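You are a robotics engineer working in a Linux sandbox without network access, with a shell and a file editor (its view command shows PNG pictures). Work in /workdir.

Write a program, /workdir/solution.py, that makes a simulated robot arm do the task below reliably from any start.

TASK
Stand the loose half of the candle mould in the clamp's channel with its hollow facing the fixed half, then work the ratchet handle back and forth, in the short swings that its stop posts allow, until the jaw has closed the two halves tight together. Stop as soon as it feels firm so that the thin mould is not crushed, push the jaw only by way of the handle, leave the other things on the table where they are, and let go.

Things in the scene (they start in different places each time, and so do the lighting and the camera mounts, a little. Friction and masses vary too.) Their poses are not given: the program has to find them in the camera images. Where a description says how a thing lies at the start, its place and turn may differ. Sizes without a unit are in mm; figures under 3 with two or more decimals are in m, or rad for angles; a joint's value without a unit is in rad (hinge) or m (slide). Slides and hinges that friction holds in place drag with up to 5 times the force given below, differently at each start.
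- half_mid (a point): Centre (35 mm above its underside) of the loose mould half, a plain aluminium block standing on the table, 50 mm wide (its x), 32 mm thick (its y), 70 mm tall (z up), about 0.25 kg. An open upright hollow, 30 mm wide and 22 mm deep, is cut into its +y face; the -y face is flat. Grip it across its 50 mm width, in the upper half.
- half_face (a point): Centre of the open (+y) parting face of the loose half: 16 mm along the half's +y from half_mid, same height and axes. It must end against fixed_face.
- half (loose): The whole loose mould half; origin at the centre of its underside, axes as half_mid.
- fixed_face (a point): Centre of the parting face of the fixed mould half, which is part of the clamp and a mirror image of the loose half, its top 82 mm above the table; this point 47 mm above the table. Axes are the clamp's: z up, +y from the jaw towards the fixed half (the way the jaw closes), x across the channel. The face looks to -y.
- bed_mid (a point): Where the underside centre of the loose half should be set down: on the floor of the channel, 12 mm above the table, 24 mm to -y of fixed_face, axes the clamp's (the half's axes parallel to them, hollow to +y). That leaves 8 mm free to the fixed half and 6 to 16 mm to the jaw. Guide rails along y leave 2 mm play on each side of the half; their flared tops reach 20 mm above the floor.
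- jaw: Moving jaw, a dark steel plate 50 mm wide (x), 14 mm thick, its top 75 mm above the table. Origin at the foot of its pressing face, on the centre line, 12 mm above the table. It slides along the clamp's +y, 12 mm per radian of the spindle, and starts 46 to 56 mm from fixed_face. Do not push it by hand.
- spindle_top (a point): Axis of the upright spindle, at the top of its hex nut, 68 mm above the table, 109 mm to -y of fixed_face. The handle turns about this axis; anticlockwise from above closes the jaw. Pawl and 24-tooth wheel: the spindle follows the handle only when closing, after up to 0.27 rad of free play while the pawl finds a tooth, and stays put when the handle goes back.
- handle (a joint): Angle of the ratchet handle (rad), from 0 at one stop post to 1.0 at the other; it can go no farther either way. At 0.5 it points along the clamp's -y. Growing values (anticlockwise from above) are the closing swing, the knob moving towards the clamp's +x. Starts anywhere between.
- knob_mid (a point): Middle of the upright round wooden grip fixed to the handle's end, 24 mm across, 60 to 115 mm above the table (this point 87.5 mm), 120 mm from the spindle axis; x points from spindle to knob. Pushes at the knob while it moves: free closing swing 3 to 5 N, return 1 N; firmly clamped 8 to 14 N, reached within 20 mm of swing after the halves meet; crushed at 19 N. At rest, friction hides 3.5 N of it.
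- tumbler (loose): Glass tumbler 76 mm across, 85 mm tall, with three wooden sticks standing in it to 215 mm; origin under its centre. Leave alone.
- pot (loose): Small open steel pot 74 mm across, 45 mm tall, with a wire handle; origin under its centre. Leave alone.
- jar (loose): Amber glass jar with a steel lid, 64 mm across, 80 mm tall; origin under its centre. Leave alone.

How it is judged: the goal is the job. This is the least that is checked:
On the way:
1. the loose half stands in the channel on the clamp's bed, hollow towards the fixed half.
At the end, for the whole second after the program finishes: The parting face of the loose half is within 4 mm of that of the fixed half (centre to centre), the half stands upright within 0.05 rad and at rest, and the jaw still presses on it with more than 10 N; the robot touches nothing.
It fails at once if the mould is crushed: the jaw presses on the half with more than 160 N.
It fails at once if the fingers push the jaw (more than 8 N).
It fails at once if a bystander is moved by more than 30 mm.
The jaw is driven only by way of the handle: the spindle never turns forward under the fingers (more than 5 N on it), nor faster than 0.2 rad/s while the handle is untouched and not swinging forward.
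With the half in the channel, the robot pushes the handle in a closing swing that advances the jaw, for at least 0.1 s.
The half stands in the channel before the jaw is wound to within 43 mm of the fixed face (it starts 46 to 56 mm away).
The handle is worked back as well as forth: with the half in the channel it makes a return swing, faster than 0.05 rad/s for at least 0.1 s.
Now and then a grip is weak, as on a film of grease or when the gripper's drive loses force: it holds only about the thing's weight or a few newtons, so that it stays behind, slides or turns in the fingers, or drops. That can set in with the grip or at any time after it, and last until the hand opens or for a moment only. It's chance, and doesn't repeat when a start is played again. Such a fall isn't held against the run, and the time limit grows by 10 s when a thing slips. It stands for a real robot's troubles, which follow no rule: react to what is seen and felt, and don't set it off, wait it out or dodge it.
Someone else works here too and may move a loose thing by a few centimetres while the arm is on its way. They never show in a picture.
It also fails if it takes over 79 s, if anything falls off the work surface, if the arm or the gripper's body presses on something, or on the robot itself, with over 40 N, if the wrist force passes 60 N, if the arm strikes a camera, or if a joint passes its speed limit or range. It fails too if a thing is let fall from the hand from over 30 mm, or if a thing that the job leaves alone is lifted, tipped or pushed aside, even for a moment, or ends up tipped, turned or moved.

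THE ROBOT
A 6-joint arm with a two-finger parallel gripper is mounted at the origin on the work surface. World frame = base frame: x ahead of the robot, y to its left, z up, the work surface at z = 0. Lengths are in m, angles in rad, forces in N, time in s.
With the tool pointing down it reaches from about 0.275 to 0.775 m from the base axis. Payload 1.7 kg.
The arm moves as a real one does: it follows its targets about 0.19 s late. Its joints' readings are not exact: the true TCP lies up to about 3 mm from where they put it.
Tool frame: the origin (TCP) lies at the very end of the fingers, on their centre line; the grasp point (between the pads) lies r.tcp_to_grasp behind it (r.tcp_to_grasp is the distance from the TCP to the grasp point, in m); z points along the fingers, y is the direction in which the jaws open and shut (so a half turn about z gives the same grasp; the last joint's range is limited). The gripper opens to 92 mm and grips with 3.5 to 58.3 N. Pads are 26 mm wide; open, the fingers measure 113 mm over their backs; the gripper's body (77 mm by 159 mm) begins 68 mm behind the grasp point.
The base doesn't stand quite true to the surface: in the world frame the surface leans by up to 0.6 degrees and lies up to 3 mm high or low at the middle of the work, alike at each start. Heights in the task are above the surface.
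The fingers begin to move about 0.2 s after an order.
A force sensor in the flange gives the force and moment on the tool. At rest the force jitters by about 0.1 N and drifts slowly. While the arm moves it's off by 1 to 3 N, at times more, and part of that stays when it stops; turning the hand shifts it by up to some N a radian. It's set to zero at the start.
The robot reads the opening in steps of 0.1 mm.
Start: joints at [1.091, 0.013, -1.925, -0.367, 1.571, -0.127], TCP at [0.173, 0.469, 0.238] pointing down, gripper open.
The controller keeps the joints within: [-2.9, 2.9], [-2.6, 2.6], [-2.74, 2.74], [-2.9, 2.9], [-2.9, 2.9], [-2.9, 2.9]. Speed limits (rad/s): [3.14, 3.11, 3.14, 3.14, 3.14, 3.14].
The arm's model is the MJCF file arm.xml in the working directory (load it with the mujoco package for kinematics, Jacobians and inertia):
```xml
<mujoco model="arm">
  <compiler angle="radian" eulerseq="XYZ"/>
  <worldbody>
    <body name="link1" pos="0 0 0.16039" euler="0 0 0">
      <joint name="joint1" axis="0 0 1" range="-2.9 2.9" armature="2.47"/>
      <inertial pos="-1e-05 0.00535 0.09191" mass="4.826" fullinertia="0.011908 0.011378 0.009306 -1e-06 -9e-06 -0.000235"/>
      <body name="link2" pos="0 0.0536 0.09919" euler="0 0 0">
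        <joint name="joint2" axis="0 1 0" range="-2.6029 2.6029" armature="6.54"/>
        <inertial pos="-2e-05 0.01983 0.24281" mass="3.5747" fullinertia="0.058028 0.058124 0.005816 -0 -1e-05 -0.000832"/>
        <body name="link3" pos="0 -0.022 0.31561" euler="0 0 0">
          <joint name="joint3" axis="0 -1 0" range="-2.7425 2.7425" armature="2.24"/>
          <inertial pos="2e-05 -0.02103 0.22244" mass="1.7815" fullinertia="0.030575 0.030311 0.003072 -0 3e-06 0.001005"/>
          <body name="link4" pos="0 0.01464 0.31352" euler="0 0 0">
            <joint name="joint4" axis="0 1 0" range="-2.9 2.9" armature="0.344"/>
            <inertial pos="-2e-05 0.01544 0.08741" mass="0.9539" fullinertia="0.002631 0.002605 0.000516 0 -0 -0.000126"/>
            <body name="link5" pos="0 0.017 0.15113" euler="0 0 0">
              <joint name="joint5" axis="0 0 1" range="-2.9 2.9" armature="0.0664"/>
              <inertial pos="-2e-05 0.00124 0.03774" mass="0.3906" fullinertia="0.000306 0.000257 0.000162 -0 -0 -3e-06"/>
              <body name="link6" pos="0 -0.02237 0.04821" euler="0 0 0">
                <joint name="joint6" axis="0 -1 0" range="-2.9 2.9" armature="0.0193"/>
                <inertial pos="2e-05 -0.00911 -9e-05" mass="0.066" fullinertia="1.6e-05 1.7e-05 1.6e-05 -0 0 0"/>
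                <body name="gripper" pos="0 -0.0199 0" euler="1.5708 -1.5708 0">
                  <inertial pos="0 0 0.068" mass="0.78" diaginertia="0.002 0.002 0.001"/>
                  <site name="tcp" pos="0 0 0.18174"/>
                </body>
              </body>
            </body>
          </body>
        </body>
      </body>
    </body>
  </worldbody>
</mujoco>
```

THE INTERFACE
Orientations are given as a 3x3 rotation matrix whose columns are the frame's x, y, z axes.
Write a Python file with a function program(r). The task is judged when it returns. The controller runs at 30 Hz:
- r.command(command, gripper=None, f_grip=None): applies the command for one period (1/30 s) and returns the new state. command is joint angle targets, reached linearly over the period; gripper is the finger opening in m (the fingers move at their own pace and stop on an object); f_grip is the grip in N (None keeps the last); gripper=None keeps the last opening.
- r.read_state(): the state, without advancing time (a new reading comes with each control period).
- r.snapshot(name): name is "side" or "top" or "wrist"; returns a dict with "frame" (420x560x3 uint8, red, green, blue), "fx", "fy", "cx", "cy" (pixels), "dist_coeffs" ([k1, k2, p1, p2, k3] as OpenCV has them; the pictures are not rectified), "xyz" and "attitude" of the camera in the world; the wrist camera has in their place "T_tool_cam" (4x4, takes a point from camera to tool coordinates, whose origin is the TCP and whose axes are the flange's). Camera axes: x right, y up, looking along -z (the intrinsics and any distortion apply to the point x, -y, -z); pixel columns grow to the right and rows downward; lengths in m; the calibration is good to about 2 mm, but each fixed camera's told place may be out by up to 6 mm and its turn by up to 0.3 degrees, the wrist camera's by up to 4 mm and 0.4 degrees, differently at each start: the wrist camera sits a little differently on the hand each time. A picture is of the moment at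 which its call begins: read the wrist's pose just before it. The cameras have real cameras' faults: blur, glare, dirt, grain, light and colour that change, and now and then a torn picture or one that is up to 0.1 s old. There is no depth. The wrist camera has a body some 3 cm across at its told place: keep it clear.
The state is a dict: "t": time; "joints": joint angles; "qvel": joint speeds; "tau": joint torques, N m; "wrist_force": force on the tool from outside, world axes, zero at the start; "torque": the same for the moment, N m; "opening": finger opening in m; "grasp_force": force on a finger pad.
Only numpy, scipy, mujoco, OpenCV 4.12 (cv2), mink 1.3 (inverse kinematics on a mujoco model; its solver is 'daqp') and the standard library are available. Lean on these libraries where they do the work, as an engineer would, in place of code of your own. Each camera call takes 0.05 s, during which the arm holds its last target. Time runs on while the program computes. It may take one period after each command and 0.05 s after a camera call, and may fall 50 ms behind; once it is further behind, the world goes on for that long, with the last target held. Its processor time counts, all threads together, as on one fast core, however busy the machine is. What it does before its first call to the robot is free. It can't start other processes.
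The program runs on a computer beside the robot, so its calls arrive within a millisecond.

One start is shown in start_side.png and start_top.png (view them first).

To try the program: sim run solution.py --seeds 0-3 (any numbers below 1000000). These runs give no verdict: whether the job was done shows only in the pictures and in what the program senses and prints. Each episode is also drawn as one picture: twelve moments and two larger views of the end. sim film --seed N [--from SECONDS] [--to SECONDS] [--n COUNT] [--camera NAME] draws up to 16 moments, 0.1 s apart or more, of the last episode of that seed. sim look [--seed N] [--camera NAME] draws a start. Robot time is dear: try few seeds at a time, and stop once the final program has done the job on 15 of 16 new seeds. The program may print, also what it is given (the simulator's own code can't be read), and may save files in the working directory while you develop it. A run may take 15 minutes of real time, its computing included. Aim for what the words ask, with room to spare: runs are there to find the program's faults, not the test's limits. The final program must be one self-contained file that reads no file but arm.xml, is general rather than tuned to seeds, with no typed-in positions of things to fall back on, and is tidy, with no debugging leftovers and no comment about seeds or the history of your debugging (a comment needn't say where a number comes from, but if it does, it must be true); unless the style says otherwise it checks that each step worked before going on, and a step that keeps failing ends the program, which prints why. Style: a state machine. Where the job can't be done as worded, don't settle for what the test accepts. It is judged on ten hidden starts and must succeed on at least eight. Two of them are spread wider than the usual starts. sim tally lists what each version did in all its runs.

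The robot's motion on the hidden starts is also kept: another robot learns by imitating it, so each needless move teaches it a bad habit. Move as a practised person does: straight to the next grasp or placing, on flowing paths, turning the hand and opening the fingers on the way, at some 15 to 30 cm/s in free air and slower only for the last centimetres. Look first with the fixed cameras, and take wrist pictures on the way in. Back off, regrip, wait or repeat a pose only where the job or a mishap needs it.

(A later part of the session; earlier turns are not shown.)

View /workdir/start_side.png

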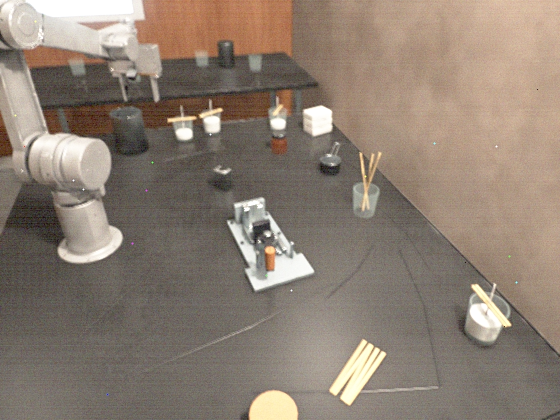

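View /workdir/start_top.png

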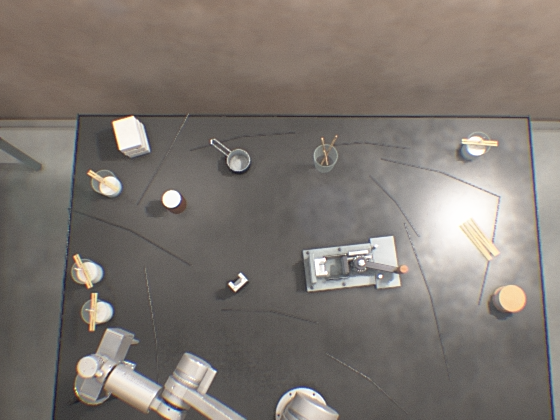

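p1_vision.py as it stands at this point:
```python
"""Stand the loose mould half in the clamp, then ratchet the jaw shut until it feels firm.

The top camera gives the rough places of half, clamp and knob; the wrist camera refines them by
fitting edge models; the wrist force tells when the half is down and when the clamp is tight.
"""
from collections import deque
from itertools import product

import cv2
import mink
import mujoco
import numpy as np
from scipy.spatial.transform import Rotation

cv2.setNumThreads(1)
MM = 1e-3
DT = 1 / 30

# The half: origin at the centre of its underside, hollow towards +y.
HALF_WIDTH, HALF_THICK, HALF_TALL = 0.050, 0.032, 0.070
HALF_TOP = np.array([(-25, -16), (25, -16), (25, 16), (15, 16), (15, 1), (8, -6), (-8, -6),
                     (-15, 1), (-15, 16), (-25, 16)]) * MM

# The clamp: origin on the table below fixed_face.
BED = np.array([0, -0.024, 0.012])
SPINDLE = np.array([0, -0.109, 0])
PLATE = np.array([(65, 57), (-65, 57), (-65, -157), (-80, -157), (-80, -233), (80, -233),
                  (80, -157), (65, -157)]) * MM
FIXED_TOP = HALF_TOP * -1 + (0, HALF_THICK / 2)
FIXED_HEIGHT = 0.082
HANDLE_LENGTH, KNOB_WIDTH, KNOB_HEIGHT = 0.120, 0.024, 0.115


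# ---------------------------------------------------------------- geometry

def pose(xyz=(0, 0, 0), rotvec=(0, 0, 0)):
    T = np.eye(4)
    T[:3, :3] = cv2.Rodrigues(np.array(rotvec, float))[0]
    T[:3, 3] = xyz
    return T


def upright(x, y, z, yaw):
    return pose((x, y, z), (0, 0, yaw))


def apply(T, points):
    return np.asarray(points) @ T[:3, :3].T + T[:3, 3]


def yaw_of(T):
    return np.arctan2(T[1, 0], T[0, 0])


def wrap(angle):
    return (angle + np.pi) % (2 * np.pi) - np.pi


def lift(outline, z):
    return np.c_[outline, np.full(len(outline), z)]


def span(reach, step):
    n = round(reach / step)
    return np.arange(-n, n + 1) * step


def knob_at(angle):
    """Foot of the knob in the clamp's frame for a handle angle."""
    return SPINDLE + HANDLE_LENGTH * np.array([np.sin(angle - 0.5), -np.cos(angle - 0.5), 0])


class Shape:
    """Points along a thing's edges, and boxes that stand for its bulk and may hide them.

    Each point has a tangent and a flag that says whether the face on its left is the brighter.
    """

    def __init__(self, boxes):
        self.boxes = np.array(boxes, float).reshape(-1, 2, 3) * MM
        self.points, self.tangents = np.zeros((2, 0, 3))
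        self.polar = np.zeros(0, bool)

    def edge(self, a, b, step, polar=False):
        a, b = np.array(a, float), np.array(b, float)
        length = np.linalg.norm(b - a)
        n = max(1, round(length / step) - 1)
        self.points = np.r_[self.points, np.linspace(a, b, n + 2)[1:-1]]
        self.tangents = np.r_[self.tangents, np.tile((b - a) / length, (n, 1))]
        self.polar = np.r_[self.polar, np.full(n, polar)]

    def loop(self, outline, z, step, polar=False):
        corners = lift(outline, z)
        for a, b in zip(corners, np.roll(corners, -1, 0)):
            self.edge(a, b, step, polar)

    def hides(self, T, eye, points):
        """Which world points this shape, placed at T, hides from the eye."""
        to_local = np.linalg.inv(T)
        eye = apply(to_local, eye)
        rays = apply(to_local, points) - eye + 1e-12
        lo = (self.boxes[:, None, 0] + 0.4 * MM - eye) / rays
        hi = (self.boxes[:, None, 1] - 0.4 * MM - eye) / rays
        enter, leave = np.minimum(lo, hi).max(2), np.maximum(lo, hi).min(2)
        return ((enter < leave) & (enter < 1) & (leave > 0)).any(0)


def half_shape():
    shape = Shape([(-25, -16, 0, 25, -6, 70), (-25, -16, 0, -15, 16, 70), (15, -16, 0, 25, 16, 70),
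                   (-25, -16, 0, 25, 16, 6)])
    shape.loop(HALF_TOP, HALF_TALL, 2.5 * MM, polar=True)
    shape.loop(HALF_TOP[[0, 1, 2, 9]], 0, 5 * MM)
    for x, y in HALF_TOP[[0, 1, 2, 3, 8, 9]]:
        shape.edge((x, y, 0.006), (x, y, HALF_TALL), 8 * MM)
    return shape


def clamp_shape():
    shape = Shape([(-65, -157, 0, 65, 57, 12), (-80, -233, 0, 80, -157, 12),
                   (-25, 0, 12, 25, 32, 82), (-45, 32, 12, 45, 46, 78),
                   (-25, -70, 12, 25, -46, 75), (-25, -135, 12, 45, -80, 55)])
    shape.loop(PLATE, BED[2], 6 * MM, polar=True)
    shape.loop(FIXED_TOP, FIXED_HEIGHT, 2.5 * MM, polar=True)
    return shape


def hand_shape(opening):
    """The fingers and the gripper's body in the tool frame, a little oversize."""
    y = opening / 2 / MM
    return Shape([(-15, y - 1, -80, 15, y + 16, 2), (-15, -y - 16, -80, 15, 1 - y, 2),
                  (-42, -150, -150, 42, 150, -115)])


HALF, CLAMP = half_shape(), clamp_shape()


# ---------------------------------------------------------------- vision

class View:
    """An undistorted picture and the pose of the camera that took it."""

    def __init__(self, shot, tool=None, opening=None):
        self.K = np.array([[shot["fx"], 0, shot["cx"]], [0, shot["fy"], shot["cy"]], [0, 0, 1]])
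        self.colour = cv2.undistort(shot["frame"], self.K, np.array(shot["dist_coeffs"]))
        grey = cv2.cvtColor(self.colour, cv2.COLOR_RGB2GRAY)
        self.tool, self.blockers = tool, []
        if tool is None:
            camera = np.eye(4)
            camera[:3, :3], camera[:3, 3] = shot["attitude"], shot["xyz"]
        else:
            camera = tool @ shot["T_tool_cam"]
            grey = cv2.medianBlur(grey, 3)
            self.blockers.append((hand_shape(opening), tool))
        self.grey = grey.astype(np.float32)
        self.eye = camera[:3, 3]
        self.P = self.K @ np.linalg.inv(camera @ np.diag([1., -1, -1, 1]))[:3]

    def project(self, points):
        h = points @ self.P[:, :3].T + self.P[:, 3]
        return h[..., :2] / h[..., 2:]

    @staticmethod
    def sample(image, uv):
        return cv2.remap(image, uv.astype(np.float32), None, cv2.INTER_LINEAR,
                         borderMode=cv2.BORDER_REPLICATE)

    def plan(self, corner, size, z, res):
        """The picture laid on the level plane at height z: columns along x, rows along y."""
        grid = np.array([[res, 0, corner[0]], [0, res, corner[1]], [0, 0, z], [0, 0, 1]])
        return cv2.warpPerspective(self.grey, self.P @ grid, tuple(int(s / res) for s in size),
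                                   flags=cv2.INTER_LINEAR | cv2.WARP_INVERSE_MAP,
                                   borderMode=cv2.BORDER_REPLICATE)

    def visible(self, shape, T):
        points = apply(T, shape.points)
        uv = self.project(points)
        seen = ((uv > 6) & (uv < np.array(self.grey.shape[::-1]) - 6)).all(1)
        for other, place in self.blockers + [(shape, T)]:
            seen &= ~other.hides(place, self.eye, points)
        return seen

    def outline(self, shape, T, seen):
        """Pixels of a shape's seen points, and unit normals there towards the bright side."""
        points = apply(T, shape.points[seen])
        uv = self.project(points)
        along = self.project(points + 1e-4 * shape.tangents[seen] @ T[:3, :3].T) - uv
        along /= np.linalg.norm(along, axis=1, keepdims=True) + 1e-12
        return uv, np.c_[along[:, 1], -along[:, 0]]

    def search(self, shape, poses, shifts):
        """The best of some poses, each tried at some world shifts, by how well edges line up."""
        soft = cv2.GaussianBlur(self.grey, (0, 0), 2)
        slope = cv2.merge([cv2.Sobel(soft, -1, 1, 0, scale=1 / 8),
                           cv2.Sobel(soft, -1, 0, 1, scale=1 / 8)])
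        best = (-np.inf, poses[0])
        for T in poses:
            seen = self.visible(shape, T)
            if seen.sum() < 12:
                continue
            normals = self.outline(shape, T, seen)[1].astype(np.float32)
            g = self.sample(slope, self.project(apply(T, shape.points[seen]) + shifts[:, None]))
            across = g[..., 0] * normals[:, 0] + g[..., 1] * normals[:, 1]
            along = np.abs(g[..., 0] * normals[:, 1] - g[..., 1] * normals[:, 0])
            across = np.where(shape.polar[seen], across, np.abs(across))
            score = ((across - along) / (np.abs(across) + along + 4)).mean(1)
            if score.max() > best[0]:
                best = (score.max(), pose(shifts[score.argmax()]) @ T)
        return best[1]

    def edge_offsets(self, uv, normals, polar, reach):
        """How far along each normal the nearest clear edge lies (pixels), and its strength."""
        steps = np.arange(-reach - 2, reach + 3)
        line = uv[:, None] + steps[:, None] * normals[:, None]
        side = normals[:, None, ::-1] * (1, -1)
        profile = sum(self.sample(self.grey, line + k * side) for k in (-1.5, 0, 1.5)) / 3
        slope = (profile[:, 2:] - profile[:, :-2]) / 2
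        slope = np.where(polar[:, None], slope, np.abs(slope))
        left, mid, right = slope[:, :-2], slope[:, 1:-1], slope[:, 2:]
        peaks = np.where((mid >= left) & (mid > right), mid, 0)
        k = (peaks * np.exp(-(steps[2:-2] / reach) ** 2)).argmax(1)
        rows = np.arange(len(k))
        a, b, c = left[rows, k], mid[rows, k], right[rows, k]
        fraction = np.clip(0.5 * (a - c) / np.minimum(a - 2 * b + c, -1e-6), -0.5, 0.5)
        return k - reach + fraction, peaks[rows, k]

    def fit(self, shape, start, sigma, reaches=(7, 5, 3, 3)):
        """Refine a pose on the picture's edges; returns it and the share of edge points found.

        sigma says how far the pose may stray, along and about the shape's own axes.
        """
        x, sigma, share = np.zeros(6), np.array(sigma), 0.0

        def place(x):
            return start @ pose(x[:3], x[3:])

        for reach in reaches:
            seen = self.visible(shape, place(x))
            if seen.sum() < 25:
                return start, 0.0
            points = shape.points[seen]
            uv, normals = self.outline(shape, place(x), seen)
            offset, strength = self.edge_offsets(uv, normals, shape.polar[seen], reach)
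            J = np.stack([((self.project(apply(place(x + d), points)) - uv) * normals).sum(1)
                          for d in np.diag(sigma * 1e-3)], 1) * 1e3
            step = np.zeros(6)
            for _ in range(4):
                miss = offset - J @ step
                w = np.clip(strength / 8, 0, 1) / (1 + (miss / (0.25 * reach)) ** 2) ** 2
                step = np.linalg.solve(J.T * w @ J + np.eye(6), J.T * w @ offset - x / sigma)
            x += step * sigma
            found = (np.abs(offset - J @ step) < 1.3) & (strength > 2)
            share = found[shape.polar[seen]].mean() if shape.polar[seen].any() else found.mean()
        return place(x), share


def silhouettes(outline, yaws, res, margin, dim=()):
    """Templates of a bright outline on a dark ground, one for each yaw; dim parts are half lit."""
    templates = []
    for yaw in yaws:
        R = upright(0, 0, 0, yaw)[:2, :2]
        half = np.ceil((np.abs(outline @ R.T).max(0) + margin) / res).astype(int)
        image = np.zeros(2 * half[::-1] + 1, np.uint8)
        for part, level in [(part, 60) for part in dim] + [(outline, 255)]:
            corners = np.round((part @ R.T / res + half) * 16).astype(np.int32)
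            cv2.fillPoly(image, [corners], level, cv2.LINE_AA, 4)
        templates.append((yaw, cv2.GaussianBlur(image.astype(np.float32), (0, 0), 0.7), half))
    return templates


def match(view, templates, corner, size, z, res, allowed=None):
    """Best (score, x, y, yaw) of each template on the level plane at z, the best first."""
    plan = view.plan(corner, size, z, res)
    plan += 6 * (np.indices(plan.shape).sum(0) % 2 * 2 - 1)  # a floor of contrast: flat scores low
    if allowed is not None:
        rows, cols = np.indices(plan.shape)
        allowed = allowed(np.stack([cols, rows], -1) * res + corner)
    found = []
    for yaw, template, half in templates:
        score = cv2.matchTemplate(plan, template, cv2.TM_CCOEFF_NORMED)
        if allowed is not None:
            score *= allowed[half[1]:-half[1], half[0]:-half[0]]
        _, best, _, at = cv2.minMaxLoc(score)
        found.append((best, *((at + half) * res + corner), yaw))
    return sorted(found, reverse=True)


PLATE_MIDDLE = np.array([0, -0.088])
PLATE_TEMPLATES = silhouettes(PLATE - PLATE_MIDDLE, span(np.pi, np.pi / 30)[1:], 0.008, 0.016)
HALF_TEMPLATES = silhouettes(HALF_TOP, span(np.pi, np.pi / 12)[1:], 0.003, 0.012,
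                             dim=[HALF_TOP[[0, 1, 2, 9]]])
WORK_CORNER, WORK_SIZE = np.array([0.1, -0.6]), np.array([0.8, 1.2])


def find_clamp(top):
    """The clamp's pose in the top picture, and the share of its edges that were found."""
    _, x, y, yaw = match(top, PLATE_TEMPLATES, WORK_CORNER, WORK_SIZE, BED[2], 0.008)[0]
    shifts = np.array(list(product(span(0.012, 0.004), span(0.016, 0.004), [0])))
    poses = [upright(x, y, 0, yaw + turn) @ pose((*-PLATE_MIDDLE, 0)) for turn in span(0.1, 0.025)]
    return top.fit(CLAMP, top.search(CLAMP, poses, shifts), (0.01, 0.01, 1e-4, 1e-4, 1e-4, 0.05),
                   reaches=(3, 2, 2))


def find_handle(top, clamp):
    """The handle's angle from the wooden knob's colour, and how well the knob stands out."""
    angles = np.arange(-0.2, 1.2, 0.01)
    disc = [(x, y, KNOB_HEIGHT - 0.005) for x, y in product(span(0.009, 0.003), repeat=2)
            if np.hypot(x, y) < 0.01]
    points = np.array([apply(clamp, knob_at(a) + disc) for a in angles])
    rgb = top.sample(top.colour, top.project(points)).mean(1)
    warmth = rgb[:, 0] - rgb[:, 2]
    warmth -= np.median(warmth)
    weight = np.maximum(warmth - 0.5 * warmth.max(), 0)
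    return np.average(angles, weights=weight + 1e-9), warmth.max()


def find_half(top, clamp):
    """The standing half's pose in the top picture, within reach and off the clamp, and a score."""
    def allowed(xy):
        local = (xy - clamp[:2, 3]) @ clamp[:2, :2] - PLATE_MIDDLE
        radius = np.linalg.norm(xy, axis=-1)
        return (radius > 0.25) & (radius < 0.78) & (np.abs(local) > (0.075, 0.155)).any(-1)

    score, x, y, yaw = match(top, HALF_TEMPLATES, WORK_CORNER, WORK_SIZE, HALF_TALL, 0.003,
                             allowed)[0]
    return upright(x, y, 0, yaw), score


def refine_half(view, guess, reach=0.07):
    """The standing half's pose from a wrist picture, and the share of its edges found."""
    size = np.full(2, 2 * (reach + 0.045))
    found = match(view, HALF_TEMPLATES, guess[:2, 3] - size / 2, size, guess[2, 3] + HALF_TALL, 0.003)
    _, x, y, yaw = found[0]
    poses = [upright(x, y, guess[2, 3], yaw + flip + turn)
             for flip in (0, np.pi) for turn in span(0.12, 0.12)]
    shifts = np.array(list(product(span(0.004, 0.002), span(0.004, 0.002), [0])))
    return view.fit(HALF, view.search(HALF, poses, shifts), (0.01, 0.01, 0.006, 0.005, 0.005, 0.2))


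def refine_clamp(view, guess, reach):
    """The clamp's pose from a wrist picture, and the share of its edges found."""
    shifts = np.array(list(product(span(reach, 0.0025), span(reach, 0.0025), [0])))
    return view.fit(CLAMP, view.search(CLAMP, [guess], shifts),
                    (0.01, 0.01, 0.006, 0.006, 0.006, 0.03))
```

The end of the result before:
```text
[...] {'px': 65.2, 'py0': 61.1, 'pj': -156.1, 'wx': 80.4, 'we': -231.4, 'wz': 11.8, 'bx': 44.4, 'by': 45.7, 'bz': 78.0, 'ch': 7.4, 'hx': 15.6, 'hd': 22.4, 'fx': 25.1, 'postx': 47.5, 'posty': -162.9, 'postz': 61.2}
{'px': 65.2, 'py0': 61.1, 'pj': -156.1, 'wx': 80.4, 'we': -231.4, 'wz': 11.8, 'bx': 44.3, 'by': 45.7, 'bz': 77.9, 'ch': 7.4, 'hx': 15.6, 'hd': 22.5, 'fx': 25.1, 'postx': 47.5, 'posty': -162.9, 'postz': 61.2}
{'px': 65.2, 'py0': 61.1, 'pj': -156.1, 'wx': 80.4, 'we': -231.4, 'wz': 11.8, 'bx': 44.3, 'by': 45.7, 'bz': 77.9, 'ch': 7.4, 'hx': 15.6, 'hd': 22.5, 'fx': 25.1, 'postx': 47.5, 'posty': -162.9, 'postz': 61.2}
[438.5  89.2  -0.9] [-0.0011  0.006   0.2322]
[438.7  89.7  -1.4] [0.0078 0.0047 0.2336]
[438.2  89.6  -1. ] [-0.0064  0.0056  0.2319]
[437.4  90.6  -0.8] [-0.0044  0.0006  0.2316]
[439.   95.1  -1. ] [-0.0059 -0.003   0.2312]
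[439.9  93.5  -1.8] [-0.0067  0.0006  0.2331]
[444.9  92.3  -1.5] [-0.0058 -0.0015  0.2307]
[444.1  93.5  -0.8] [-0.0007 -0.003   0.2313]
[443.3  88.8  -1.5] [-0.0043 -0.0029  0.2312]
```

```bash
cd /workdir; python - <<'E'
s=open('p1_vision.py').read()
s=s.replace('''(65, 57), (-65, 57), (-65, -157), (-80, -157), (-80, -233), (80, -233),
                  (80, -157), (65, -157)''','''(65, 61), (-65, 61), (-65, -156), (-80, -156), (-80, -231), (80, -231),
                  (80, -156), (65, -156)''')
s=s.replace("(-65, -157, 0, 65, 57, 12), (-80, -233, 0, 80, -157, 12)","(-65, -156, 0, 65, 61, 12), (-80, -231, 0, 80, -156, 12)").replace("(-45, 32, 12, 45, 46, 78)","(-44, 32, 12, 44, 46, 78)").replace("[0, -0.088]","[0, -0.085]")
s=s.replace('''    shape.loop(FIXED_TOP, FIXED_HEIGHT, 2.5 * MM, polar=True)
''','''    shape.loop(FIXED_TOP, FIXED_HEIGHT, 2.5 * MM, polar=True)
    octagon = np.arange(8) * np.pi / 4
    for x in (-0.0475, 0.0475):  # tops of the stop posts
        shape.loop(0.004 * np.c_[np.cos(octagon), np.sin(octagon)] + (x, -0.163), 0.061, 3 * MM)
''')
a=s.index('def match(');b=s.index('PLATE_MIDDLE =')
s=s[:a]+'''def edge_field(image):
    """The brightness slope, flattened so that faint and strong edges count nearly alike."""
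    gx, gy = cv2.Sobel(image, -1, 1, 0, scale=1 / 8), cv2.Sobel(image, -1, 0, 1, scale=1 / 8)
    size = np.hypot(gx, gy) + 4
    return cv2.merge([gx / size, gy / size])


def match(image, templates, corner, res, method, allowed=None):
    """Best (score, x, y, yaw) of each template in a plan view, the best first."""
    if allowed is not None:
        rows, cols = np.indices(image.shape[:2])
        allowed = allowed(np.stack([cols, rows], -1) * res + corner)
    found = []
    for yaw, template, half in templates:
        score = cv2.matchTemplate(image, template, method)
        if allowed is not None:
            score *= allowed[half[1]:-half[1], half[0]:-half[0]]
        _, best, _, at = cv2.minMaxLoc(score)
        found.append((best, *((at + half) * res + corner), yaw))
    return sorted(found, reverse=True)


def match_half(view, corner, size, z, allowed=None):
    """Best (score, x, y, yaw) for the bright top of a half that stands at height z."""
    plan = view.plan(corner, size, z + HALF_TALL, 0.003)
    plan += 12 * (np.indices(plan.shape).sum(0) % 2)  # a fine chequer, so faint marks score low
    return match(plan, HALF_TEMPLATES, corner, 0.003, cv2.TM_CCOEFF_NORMED, allowed)[0]


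'''+s[b:]
s=s.replace('''PLATE_TEMPLATES = silhouettes(PLATE - PLATE_MIDDLE, span(np.pi, np.pi / 30)[1:], 0.008, 0.016)''','''PLATE_TEMPLATES = [(yaw, edge_field(image / 10), half) for yaw, image, half in
                   silhouettes(PLATE - PLATE_MIDDLE, span(np.pi, np.pi / 36)[1:], 0.008, 0.016)]''')
a=s.index('    _, x, y, yaw = match(top, PLATE');b=s.index('def find_handle')
s=s[:a]+'''    plan = cv2.GaussianBlur(top.plan(WORK_CORNER, WORK_SIZE, BED[2], 0.004), (0, 0), 1)[::2, ::2]
    _, x, y, yaw = match(edge_field(plan), PLATE_TEMPLATES, WORK_CORNER, 0.008, cv2.TM_CCORR)[0]
    shifts = np.array(list(product(span(0.012, 0.004), span(0.016, 0.004), [0])))
    fits = []
    for flip in (0, np.pi):
        poses = [upright(x, y, 0, yaw + flip + turn) @ pose((*-PLATE_MIDDLE, 0))
                 for turn in span(0.075, 0.025)]
        fits.append(top.fit(CLAMP, top.search(CLAMP, poses, shifts),
                            (0.01, 0.01, 1e-4, 1e-4, 1e-4, 0.05), reaches=(3, 2, 2)))
    return max(fits, key=lambda fit: fit[1])


'''+s[b:]
s=s.replace('''match(top, HALF_TEMPLATES, WORK_CORNER, WORK_SIZE, HALF_TALL, 0.003,
                             allowed)[0]''','match_half(top, WORK_CORNER, WORK_SIZE, 0, allowed)')
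s=s.replace('''    found = match(view, HALF_TEMPLATES, guess[:2, 3] - size / 2, size, guess[2, 3] + HALF_TALL, 0.003)
    _, x, y, yaw = found[0]
''','''    _, x, y, yaw = match_half(view, guess[:2, 3] - size / 2, size, guess[2, 3])
''')
s+='''

def refine_held(view, guess):
    """The pose of the half between the fingers, where it may have slid or turned a little."""
    pivot = pose((0, 0, HALF_TALL - 0.015))
    poses = [guess @ pivot @ pose(rotvec=(tip, 0, 0)) @ np.linalg.inv(pivot)
             for tip in span(0.3, 0.1)]
    shifts = np.array(list(product(span(0.004, 0.002), span(0.006, 0.002),
                                   np.arange(-0.024, 0.005, 0.004)))) @ guess[:3, :3].T
    top = pose((0, 0, HALF_TALL))
    return view.fit(HALF, view.search(HALF, poses, shifts), (0.006, 0.01, 0.01, 0.1, 0.006, 0.01))
'''
open('p1_vision.py','w').write(s)
E
OMP_NUM_THREADS=1 python t2.py
cat > p2_job.py <<'E'


# ---------------------------------------------------------------- arm

def tool_pose(p):
    """The tool's pose for (x, y, z, yaw, pitch); at zero pitch it points straight down."""
    return upright(*p[:4]) @ pose(rotvec=(0, p[4], 0)) @ np.diag([1., -1, -1, 1])


def ease(u):
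    u = np.clip(u, 0, 1)
    return u ** 3 * (10 - 15 * u + 6 * u * u)


class Arm:
    """Streams the tool along a sum of minimum-jerk moves, which may overlap and so blend."""

    SPEED, TURN_RATE, JOINT_RATE, JOINT_RANGE = 0.32, 2.3, 2.8, 2.85

    def __init__(self, robot):
        self.robot = robot
        model = mujoco.MjModel.from_xml_path("arm.xml")
        self.target, self.sensed = mink.Configuration(model), mink.Configuration(model)
        self.task = mink.FrameTask("tcp", "site", position_cost=1.0, orientation_cost=0.3)
        self.limits = [mink.ConfigurationLimit(model, min_distance_from_limits=0.03)]
        self.state = robot.read_state()
        self.target.update(self.state["joints"])
        self.forces = deque([self.state["wrist_force"]], maxlen=3)
        self.opening = self.grip = None
        self.stop()

    def tool(self):
        self.sensed.update(self.state["joints"])
        return self.sensed.get_transform_frame_to_world("tcp", "site").as_matrix()

    def where(self):
        """The sensed (x, y, z, yaw, pitch), with yaw unwrapped as the last joint has it."""
        T, q = self.tool(), self.state["joints"]
        yaw = q[0] - q[5] + wrap(np.arctan2(T[0, 1], -T[1, 1]) - q[0] + q[5])
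        return np.array([*T[:3, 3], yaw, np.arctan2(-T[2, 0], -T[2, 2])])

    def force(self):
        return np.mean(self.forces, 0)

    def wrist_turn(self, xy, yaw):
        """Roughly the last joint's angle with the tool pointing down at xy with this yaw."""
        return np.arctan2(xy[1], xy[0]) - np.arcsin(0.063 / np.hypot(*xy[:2])) - yaw

    def reachable_yaw(self, xy, yaw):
        """The yaw, give or take whole turns, that keeps the last joint nearest its middle."""
        turn = self.wrist_turn(xy, yaw)
        return yaw + turn - wrap(turn)

    def stop(self, at=None):
        """Drop all moves and hold the given pose, or the sensed one."""
        self.goal = self.where() if at is None else np.array(at, float)
        self.moves = []

    def duration(self, step):
        return max(0.45 + 1.5 * np.linalg.norm(step[:3]), 0.45 + 0.5 * np.abs(step[3:]).max(),
                   1.875 * np.linalg.norm(step[:3]) / self.SPEED,
                   1.875 * np.abs(step[3:]).max() / self.TURN_RATE)

    def move_by(self, step, duration=None, delay=0.0):
        step = np.array(step, float)
        duration = duration or self.duration(step)
        self.moves.append([step, duration, -delay])
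        self.goal = self.goal + step
        return duration

    def move_to(self, goal, duration=None, delay=0.0):
        return self.move_by(goal - self.goal, duration, delay)

    def remaining(self):
        return max((duration - age for _, duration, age in self.moves), default=0.0)

    def fingers(self, opening, grip=None):
        self.opening, self.grip = opening, grip

    def step(self):
        """Run one control period."""
        reference = self.goal.copy()
        for move in self.moves:
            move[2] += DT
            reference -= move[0] * (1 - ease(move[2] / move[1]))
        self.moves = [move for move in self.moves if move[2] < move[1]]
        self.task.set_target(mink.SE3.from_matrix(tool_pose(reference)))
        before = self.target.q
        for _ in range(2):
            velocity = mink.solve_ik(self.target, [self.task], DT, "daqp", 1e-6, limits=self.limits)
            self.target.integrate_inplace(velocity, DT)
        change = self.target.q - before
        self.target.update(before + change / max(1, np.abs(change).max() / (self.JOINT_RATE * DT)))
        self.state = self.robot.command(self.target.q, self.opening, self.grip)
        self.forces.append(self.state["wrist_force"])

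    def run(self, lead=0.0, until=None):
        """Step until the moves have `lead` seconds left (negative: that long past their end).

        Returns True if `until` came true first.
        """
        return self.wait(self.remaining() - lead, until)

    def wait(self, seconds, until=None):
        for _ in range(round(seconds / DT)):
            self.step()
            if until is not None and until():
                return True
        return False


# ---------------------------------------------------------------- job

class Failure(Exception):
    """A step that cannot be made to work."""


def down(distance):
    return np.array([0, 0, -distance, 0, 0])


class Job:
    """The state machine: each state is a method that returns the next state."""

    GRASP_DEPTH = 0.028  # fingertips below the half's top
    HALF_GRIP, KNOB_GRIP = 25.0, 12.0
    CARRY_HEIGHT = 0.100  # the half's underside above the table
    SWING = (0.07, 0.93)

    def __init__(self, robot):
        self.robot, self.arm = robot, Arm(robot)
        self.mount = np.eye(4)

    def run(self):
        state = self.survey
        while state:
            print(f"{self.arm.state['t']:5.1f} s  {state.__name__}")
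            state = state()

    def wrist_view(self):
        self.arm.state = self.robot.read_state()
        tool = self.arm.tool()
        shot = self.robot.snapshot("wrist")
        return View({**shot, "T_tool_cam": self.mount @ shot["T_tool_cam"]}, tool,
                    self.arm.state["opening"])

    def survey(self):
        top = View(self.robot.snapshot("top"))
        self.clamp, share = find_clamp(top)
        self.angle, warmth = find_handle(top, self.clamp)
        self.half, score = find_half(top, self.clamp)
        print(self.clamp[:3, 3], yaw_of(self.clamp), share, self.angle, warmth, self.half[:3, 3], yaw_of(self.half), score)
        return self.approach

    def grasp_pose(self):
        arm, xy, hollow = self.arm, self.half[:2, 3], yaw_of(self.half) + np.pi / 2
        options = []
        for flip in (0, np.pi):
            yaw = arm.reachable_yaw(xy, hollow + flip)
            end = arm.reachable_yaw(self.clamp[:2, 3], yaw_of(self.clamp) + np.pi / 2 + flip)
            cost = 1.2 * abs(yaw - arm.goal[3]) + abs(end - yaw) + 10 * (abs(arm.wrist_turn(xy, yaw)) > 2.65)
            options.append((cost, yaw))
        return np.array([*xy, HALF_TALL - self.GRASP_DEPTH, min(options)[1], 0])

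    def approach(self):
        arm = self.arm
        arm.fingers(0.080)
        arm.move_to(self.grasp_pose() - down(0.085))
        arm.run(lead=0.15)
        arm.move_by(down(0.035), 0.7)
        for i in range(2):
            half, share = refine_half(self.wrist_view(), self.half)
            print('half', half[:3, 3], yaw_of(half), share)
            self.half = half
            arm.move_to(self.grasp_pose() - down(0.05))
            arm.wait(0.35)
        arm.move_by(down(0.05), 0.6)
        arm.run(lead=0.0)
        arm.fingers(0.03, self.HALF_GRIP)
        arm.wait(1.5, lambda: arm.state["grasp_force"] > 0.7 * self.HALF_GRIP)
        self.held = np.linalg.inv(arm.tool()) @ upright(*self.half[:2, 3], 0, yaw_of(self.half))
        return self.carry

    def place_pose(self):
        T = self.clamp @ pose(BED) @ np.linalg.inv(self.held)
        yaw = self.arm.reachable_yaw(T[:2, 3], np.arctan2(T[0, 1], -T[1, 1]))
        return np.array([*T[:3, 3], yaw, np.arctan2(-T[2, 0], -T[2, 2])])

    def carry(self):
        arm = self.arm
        above = self.CARRY_HEIGHT - BED[2]
        arm.move_by(-down(self.CARRY_HEIGHT), 0.8)
        arm.move_to(self.place_pose() - down(above), delay=0.3)
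        arm.run(lead=-0.15)
        view = self.wrist_view()
        half, share = refine_held(view, view.tool @ self.held)
        view.blockers.append((HALF, half))
        self.clamp, share2 = refine_clamp(view, self.clamp, 0.02)
        print('held', self.held[:3, 3], (np.linalg.inv(view.tool) @ half)[:3, 3], share, self.clamp[:3, 3], yaw_of(self.clamp), share2)
        self.held = np.linalg.inv(view.tool) @ half
        goal = self.place_pose()
        print(goal)
        arm.move_to(goal - down(above), 0.45)
        arm.move_by(down(above - 0.006), 1.1, delay=0.15)
        arm.run(lead=0.25)
        base = arm.force()
        for i in range(60):
            arm.move_by(down(0.018 * DT), 0.2)
            arm.step()
            if arm.state["wrist_force"][2] - base[2] > 4:
                break
        arm.stop([*arm.goal[:2], arm.where()[2], *arm.goal[3:]])
        print('contact', arm.where() - goal, arm.force() - base)
        arm.fingers(0.072)
        arm.wait(1, lambda: arm.state["opening"] > 0.056)
        return self.to_knob

    def knob_pose(self, angle):
        return np.array([*apply(self.clamp, knob_at(angle))[:2], 0.082, self.arm.goal[3], 0])

    def to_knob(self):
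        arm = self.arm
        offset = apply(self.held, (0, 0, 0.055))[1]
        self.clamp = self.clamp @ pose((0, 0, 0))
        self.clamp[:3, 3] -= arm.tool()[:3, 1] * offset
        self.mount = pose((0, -offset, 0)) @ self.mount
        arm.move_by(-down(0.055), 0.6)
        arm.run(lead=0.1)
        view = self.wrist_view()
        half, share = refine_half(view, self.clamp @ pose(BED), 0.01)
        view.blockers.append((HALF, half))
        clamp, share2 = refine_clamp(view, self.clamp, 0.005)
        print('placed', (np.linalg.inv(clamp) @ half)[:3, 3], share, share2, clamp[:3, 3] - self.clamp[:3, 3])
        self.angle = np.clip(self.angle, 0.03, 0.97)
        arm.move_to(self.knob_pose(self.angle))
        arm.run(lead=0.0)
        arm.fingers(0.01, self.KNOB_GRIP)
        arm.wait(0.3)
        self.tare = arm.force()
        arm.wait(1.5, lambda: arm.state["grasp_force"] > 0.7 * self.KNOB_GRIP)
        arm.wait(0.2)
        return self.ratchet

    def swing(self, end, speed, limit):
        arm = self.arm
        while abs(end - self.angle) > 1e-6:
            self.angle += np.clip(end - self.angle, -speed * DT, speed * DT)
            arm.move_to(self.knob_pose(self.angle), 0.25)
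            arm.step()
            r = arm.tool()[:3, 3] - apply(self.clamp, SPINDLE)
            if np.cross(r, arm.force() - self.tare)[2] / -HANDLE_LENGTH > limit:
                arm.stop()
                return True
        arm.run(lead=0)

    def ratchet(self):
        self.robot.note = (self.clamp, self.tare, self.arm.state['t'])
        for i in range(4):
            if self.swing(0.93, 0.4, 12):
                break
            self.swing(0.07, 1.2, 99)
        arm = self.arm
        arm.wait(0.5)
        arm.fingers(0.06)
        arm.wait(0.6)
        arm.move_by(-down(0.06))
        arm.run(lead=-0.2)


def program(r):
    try:
        Job(r).run()
    except Failure as failure:
        print(f"Stopped: {failure}")
E
cat > p3_dev.py <<'E'

import pickle, os, time
np.set_printoptions(precision=4, suppress=True)
_program = program
class _P:
    def __init__(s, r): s.r=r; s.log=[]; s.shots=[]; s.tcp_to_grasp=r.tcp_to_grasp; s.note=None
    def read_state(s): return s.r.read_state()
    def command(s,q,g=None,f=None):
        st=s.r.command(q,g,f); s.log.append((np.array(q),g,st)); return st
    def snapshot(s,n):
        st=s.r.read_state(); sh=s.r.snapshot(n); s.shots.append((n,st,sh)); return sh
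def program(r):
    p=_P(r)
    try: _program(p)
    finally:
        k=len(os.listdir('logs')); name=f'logs/{k:03d}.pkl'
        pickle.dump((p.log,p.shots,p.note),open(name,'wb')); print(name)
E
mkdir -p logs; cat p1_vision.py p2_job.py p3_dev.py > dev.py; sim run dev.py --seeds 1-2
```

```text
0 [0.4361 0.1005] 0.224 0.95 | 0.266 94 | [0.388 0.378] 0.26 0.87 0.132 0.041
0 [0.4361 0.1005] 0.224 0.95 | 0.266 94 | [0.388 0.378] 0.26 0.87 0.128 0.039
1 [ 0.5368 -0.0808] -0.243 0.98 | 0.102 86 | [0.577 0.339] 1.57 0.89 0.128 0.04
1 [ 0.5368 -0.0808] -0.243 0.98 | 0.102 86 | [0.577 0.339] 1.57 0.89 0.127 0.038
2 [0.4361 0.03  ] 0.042 0.99 | 0.973 69 | [0.34 0.3 ] -1.05 0.88 0.127 0.039
2 [0.4361 0.03  ] 0.042 0.98 | 0.973 67 | [0.34 0.3 ] -1.05 0.88 0.125 0.038
3 [ 0.6163 -0.0706] -0.112 0.98 | 0.262 79 | [0.538 0.339] 2.62 0.88 0.128 0.039
3 [ 0.6163 -0.0706] -0.112 0.98 | 0.262 79 | [0.538 0.339] 2.62 0.88 0.126 0.037
4 [0.6108 0.1289] -0.213 0.92 | 0.931 83 | [0.466 0.183] -0.52 0.89 0.126 0.04
4 [0.6108 0.129 ] -0.213 0.92 | 0.931 82 | [0.466 0.183] -0.52 0.89 0.126 0.038
5 [0.6291 0.0528] -0.203 0.98 | 0.501 74 | [0.421 0.192] -2.62 0.88 0.129 0.04
5 [0.6291 0.0528] -0.203 0.98 | 0.504 79 | [0.421 0.192] -2.62 0.88 0.127 0.039
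6 [0.5235 0.1009] -0.058 0.94 | 0.139 86 | [0.532 0.291] -1.31 0.91 0.128 0.042
6 [0.5234 0.101 ] -0.057 0.97 | 0.137 87 | [0.532 0.291] -1.31 0.91 0.126 0.039
7 [ 0.4954 -0.063 ] -0.133 0.98 | 0.157 65 | [0.505 0.3  ] 0.52 0.89 0.128 0.042
7 [ 0.4954 -0.063 ] -0.133 0.99 | 0.157 65 | [0.505 0.3  ] 0.52 0.89 0.13 0.038
8 [ 0.5473 -0.0063] 0.142 0.98 | 0.152 76 | [0.511 0.273] -0.52 0.9 0.126 0.043
8 [ 0.5473 -0.0063] 0.142 0.98 | 0.154 76 | [0.511 0.273] -0.52 0.89 0.127 0.039
9 [0.5409 0.0349] 0.138 0.96 | 0.761 69 | [0.541 0.405] -1.83 0.8 0.128 0.042
9 [0.5409 0.0349] 0.137 0.96 | 0.744 67 | [0.538 0.405] -1.83 0.78 0.126 0.038
10 [ 0.4985 -0.0587] -0.179 0.96 | 0.876 94 | [0.52  0.186] 1.57 0.89 0.125 0.042
10 [ 0.4985 -0.0587] -0.179 0.97 | 0.876 93 | [0.52  0.186] 1.57 0.9 0.128 0.039
11 [ 0.5018 -0.0307] -0.23 0.77 | 0.186 33 | [0.52  0.387] -2.88 0.84 0.128 0.042
11 [ 0.502  -0.0307] -0.229 0.8 | 0.189 50 | [0.52  0.387] -2.88 0.85 0.127 0.038
12 [ 0.5941 -0.0076] -0.161 0.96 | 0.999 73 | [0.415 0.309] 0.52 0.9 0.129 0.043
12 [ 0.5941 -0.0076] -0.161 0.97 | 0.999 73 | [0.415 0.309] 0.52 0.9 0.135 0.041
13 [ 0.5915 -0.0517] -0.118 0.99 | 0.767 56 | [0.568 0.216] -2.88 0.89 0.13 0.041
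13 [ 0.5915 -0.0517] -0.118 0.99 | 0.768 53 | [0.568 0.216] -2.88 0.89 0.136 0.038
14 [ 0.7629 -0.4228] 3.122 0.49 | 0.246 6 | [0.394 0.372] 2.36 0.89 0.134 0.044
14 [ 0.7568 -0.1612] 0.106 0.42 | 1.007 5 | [0.394 0.372] 2.36 0.88 0.135 0.041
15 [ 0.6408 -0.4284] 1.604 0.36 | 0.162 2 | [0.523 0.168] 1.57 0.91 0.141 0.044
15 [ 0.6426 -0.4267] 1.6 0.29 | 0.273 2 | [0.523 0.168] 1.57 0.91 0.134 0.041
2 [390.2 365.1  -3.8] [2.000e-04 1.200e-03 2.255e-01] 1.0 0.013
3 [390.4 365.1  -3.2] [-0.      0.0019  0.2261] 0.86 0.012
4 [ 4.384e+02  8.960e+01 -1.000e-01] [-0.0009  0.0046  0.2321] 1.0 0.012
5 [ 4.387e+02  8.980e+01 -3.000e-01] [0.0039 0.0024 0.2326] 0.96 0.01
6 [ 4.382e+02  8.950e+01 -2.000e-01] [-0.004   0.0047  0.2314] 0.97 0.011
7 [4.373e+02 9.050e+01 2.000e-01] [-0.0036  0.0005  0.2318] 0.97 0.01
8 [ 4.392e+02  9.490e+01 -1.000e-01] [-0.0022  0.      0.2319] 0.95 0.011
9 [440.1  93.9  -0.8] [-0.0027  0.0029  0.2325] 0.99 0.012
10 [444.9  92.1  -0.7] [-0.0034 -0.0006  0.2311] 1.0 0.011
11 [ 4.442e+02  9.330e+01 -3.000e-01] [-0.0024 -0.0024  0.2312] 0.98 0.011
12 [443.3  88.5  -0.7] [-0.0033 -0.0023  0.231 ] 0.98 0.012
seed 1: ran (19.64 s, 0.12 s of it while the program computed)
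  peaks (forces smoothed over 0.04 s; joint_speed as a share of its limit): {'wrist_N': 28.72, 'joint_speed': 0.4}
  printed:
      0.0 s  survey
    [ 0.4361  0.1005 -0.    ] 0.2242380323549138 0.9483568075117371 0.2658833142827299 93.70270270270272 [0.388 0.378 0.   ] 0.2617993877991494 0.8745083212852478
      0.0 s  approach
    half [0.3905 0.3665 0.0008] 0.23000354577223653 0.8857142857142857
    half [ 0.3907  0.3648 -0.0029] 0.22357684109141907 0.9571428571428572
      3.3 s  carry
    held [-0.0002 -0.0005  0.043 ] [ 0.0004 -0.003   0.0453] 0.7719298245614035 [ 0.439   0.0887 -0.0001] 0.23283413953607174 0.9694656488549618
    [0.4477 0.0661 0.0571 1.8015 0.0088]
    contact [ 0.0008 -0.0001  0.0002 -0.0001  0.0008] [-1.3568 -0.4666  4.9987]
      7.4 s  to_knob
    placed [ 0.0021 -0.0256  0.0112] 0.7142857142857143 0.952755905511811 [ 0.0002 -0.0002  0.0006]
      9.8 s  ratchet
    logs/000.pkl
seed 2: ran (22.44 s, 0.12 s of it while the program computed)
  peaks (forces smoothed over 0.04 s; joint_speed as a share of its limit): {'wrist_N': 21.1, 'joint_speed': 0.66}; upsets: ['half was moved 19 mm at 1.7 s']
  printed:
      0.0 s  survey
    [ 0.6291  0.0528 -0.    ] -0.20306662615266957 0.9765258215962441 0.5012306667018989 73.70270270270271 [0.421 0.192 0.   ] -2.617993877991494 0.8780356645584106
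      0.0 s  approach
    half [ 0.4303  0.1799 -0.0001] -2.660909206355033 0.8571428571428571
    half [ 0.4306  0.1794 -0.0001] -2.660664152735647 1.0
      4.0 s  carry
    held [ 0.0001 -0.0005  0.043 ] [-0.0006  0.0004  0.0438] 0.8448275862068966 [ 0.6206  0.0557 -0.0014] -0.20080810230799412 0.967032967032967
    [ 0.6163  0.0314  0.0544 -1.776   0.0031]
    contact [ 0.0005 -0.0009  0.002  -0.0014  0.0004] [-0.8675 -0.3066  2.9391]
      9.5 s  to_knob
    placed [ 0.0014 -0.022   0.0124] 0.7571428571428571 0.8253968253968254 [ 0.     -0.0024  0.0009]
     11.8 s  ratchet
    logs/001.pkl
seed 1 drawn, picture: /workdir/pics/film_19_1.png
seed 2 drawn, picture: /workdir/pics/film_19_2.png
2 run
```

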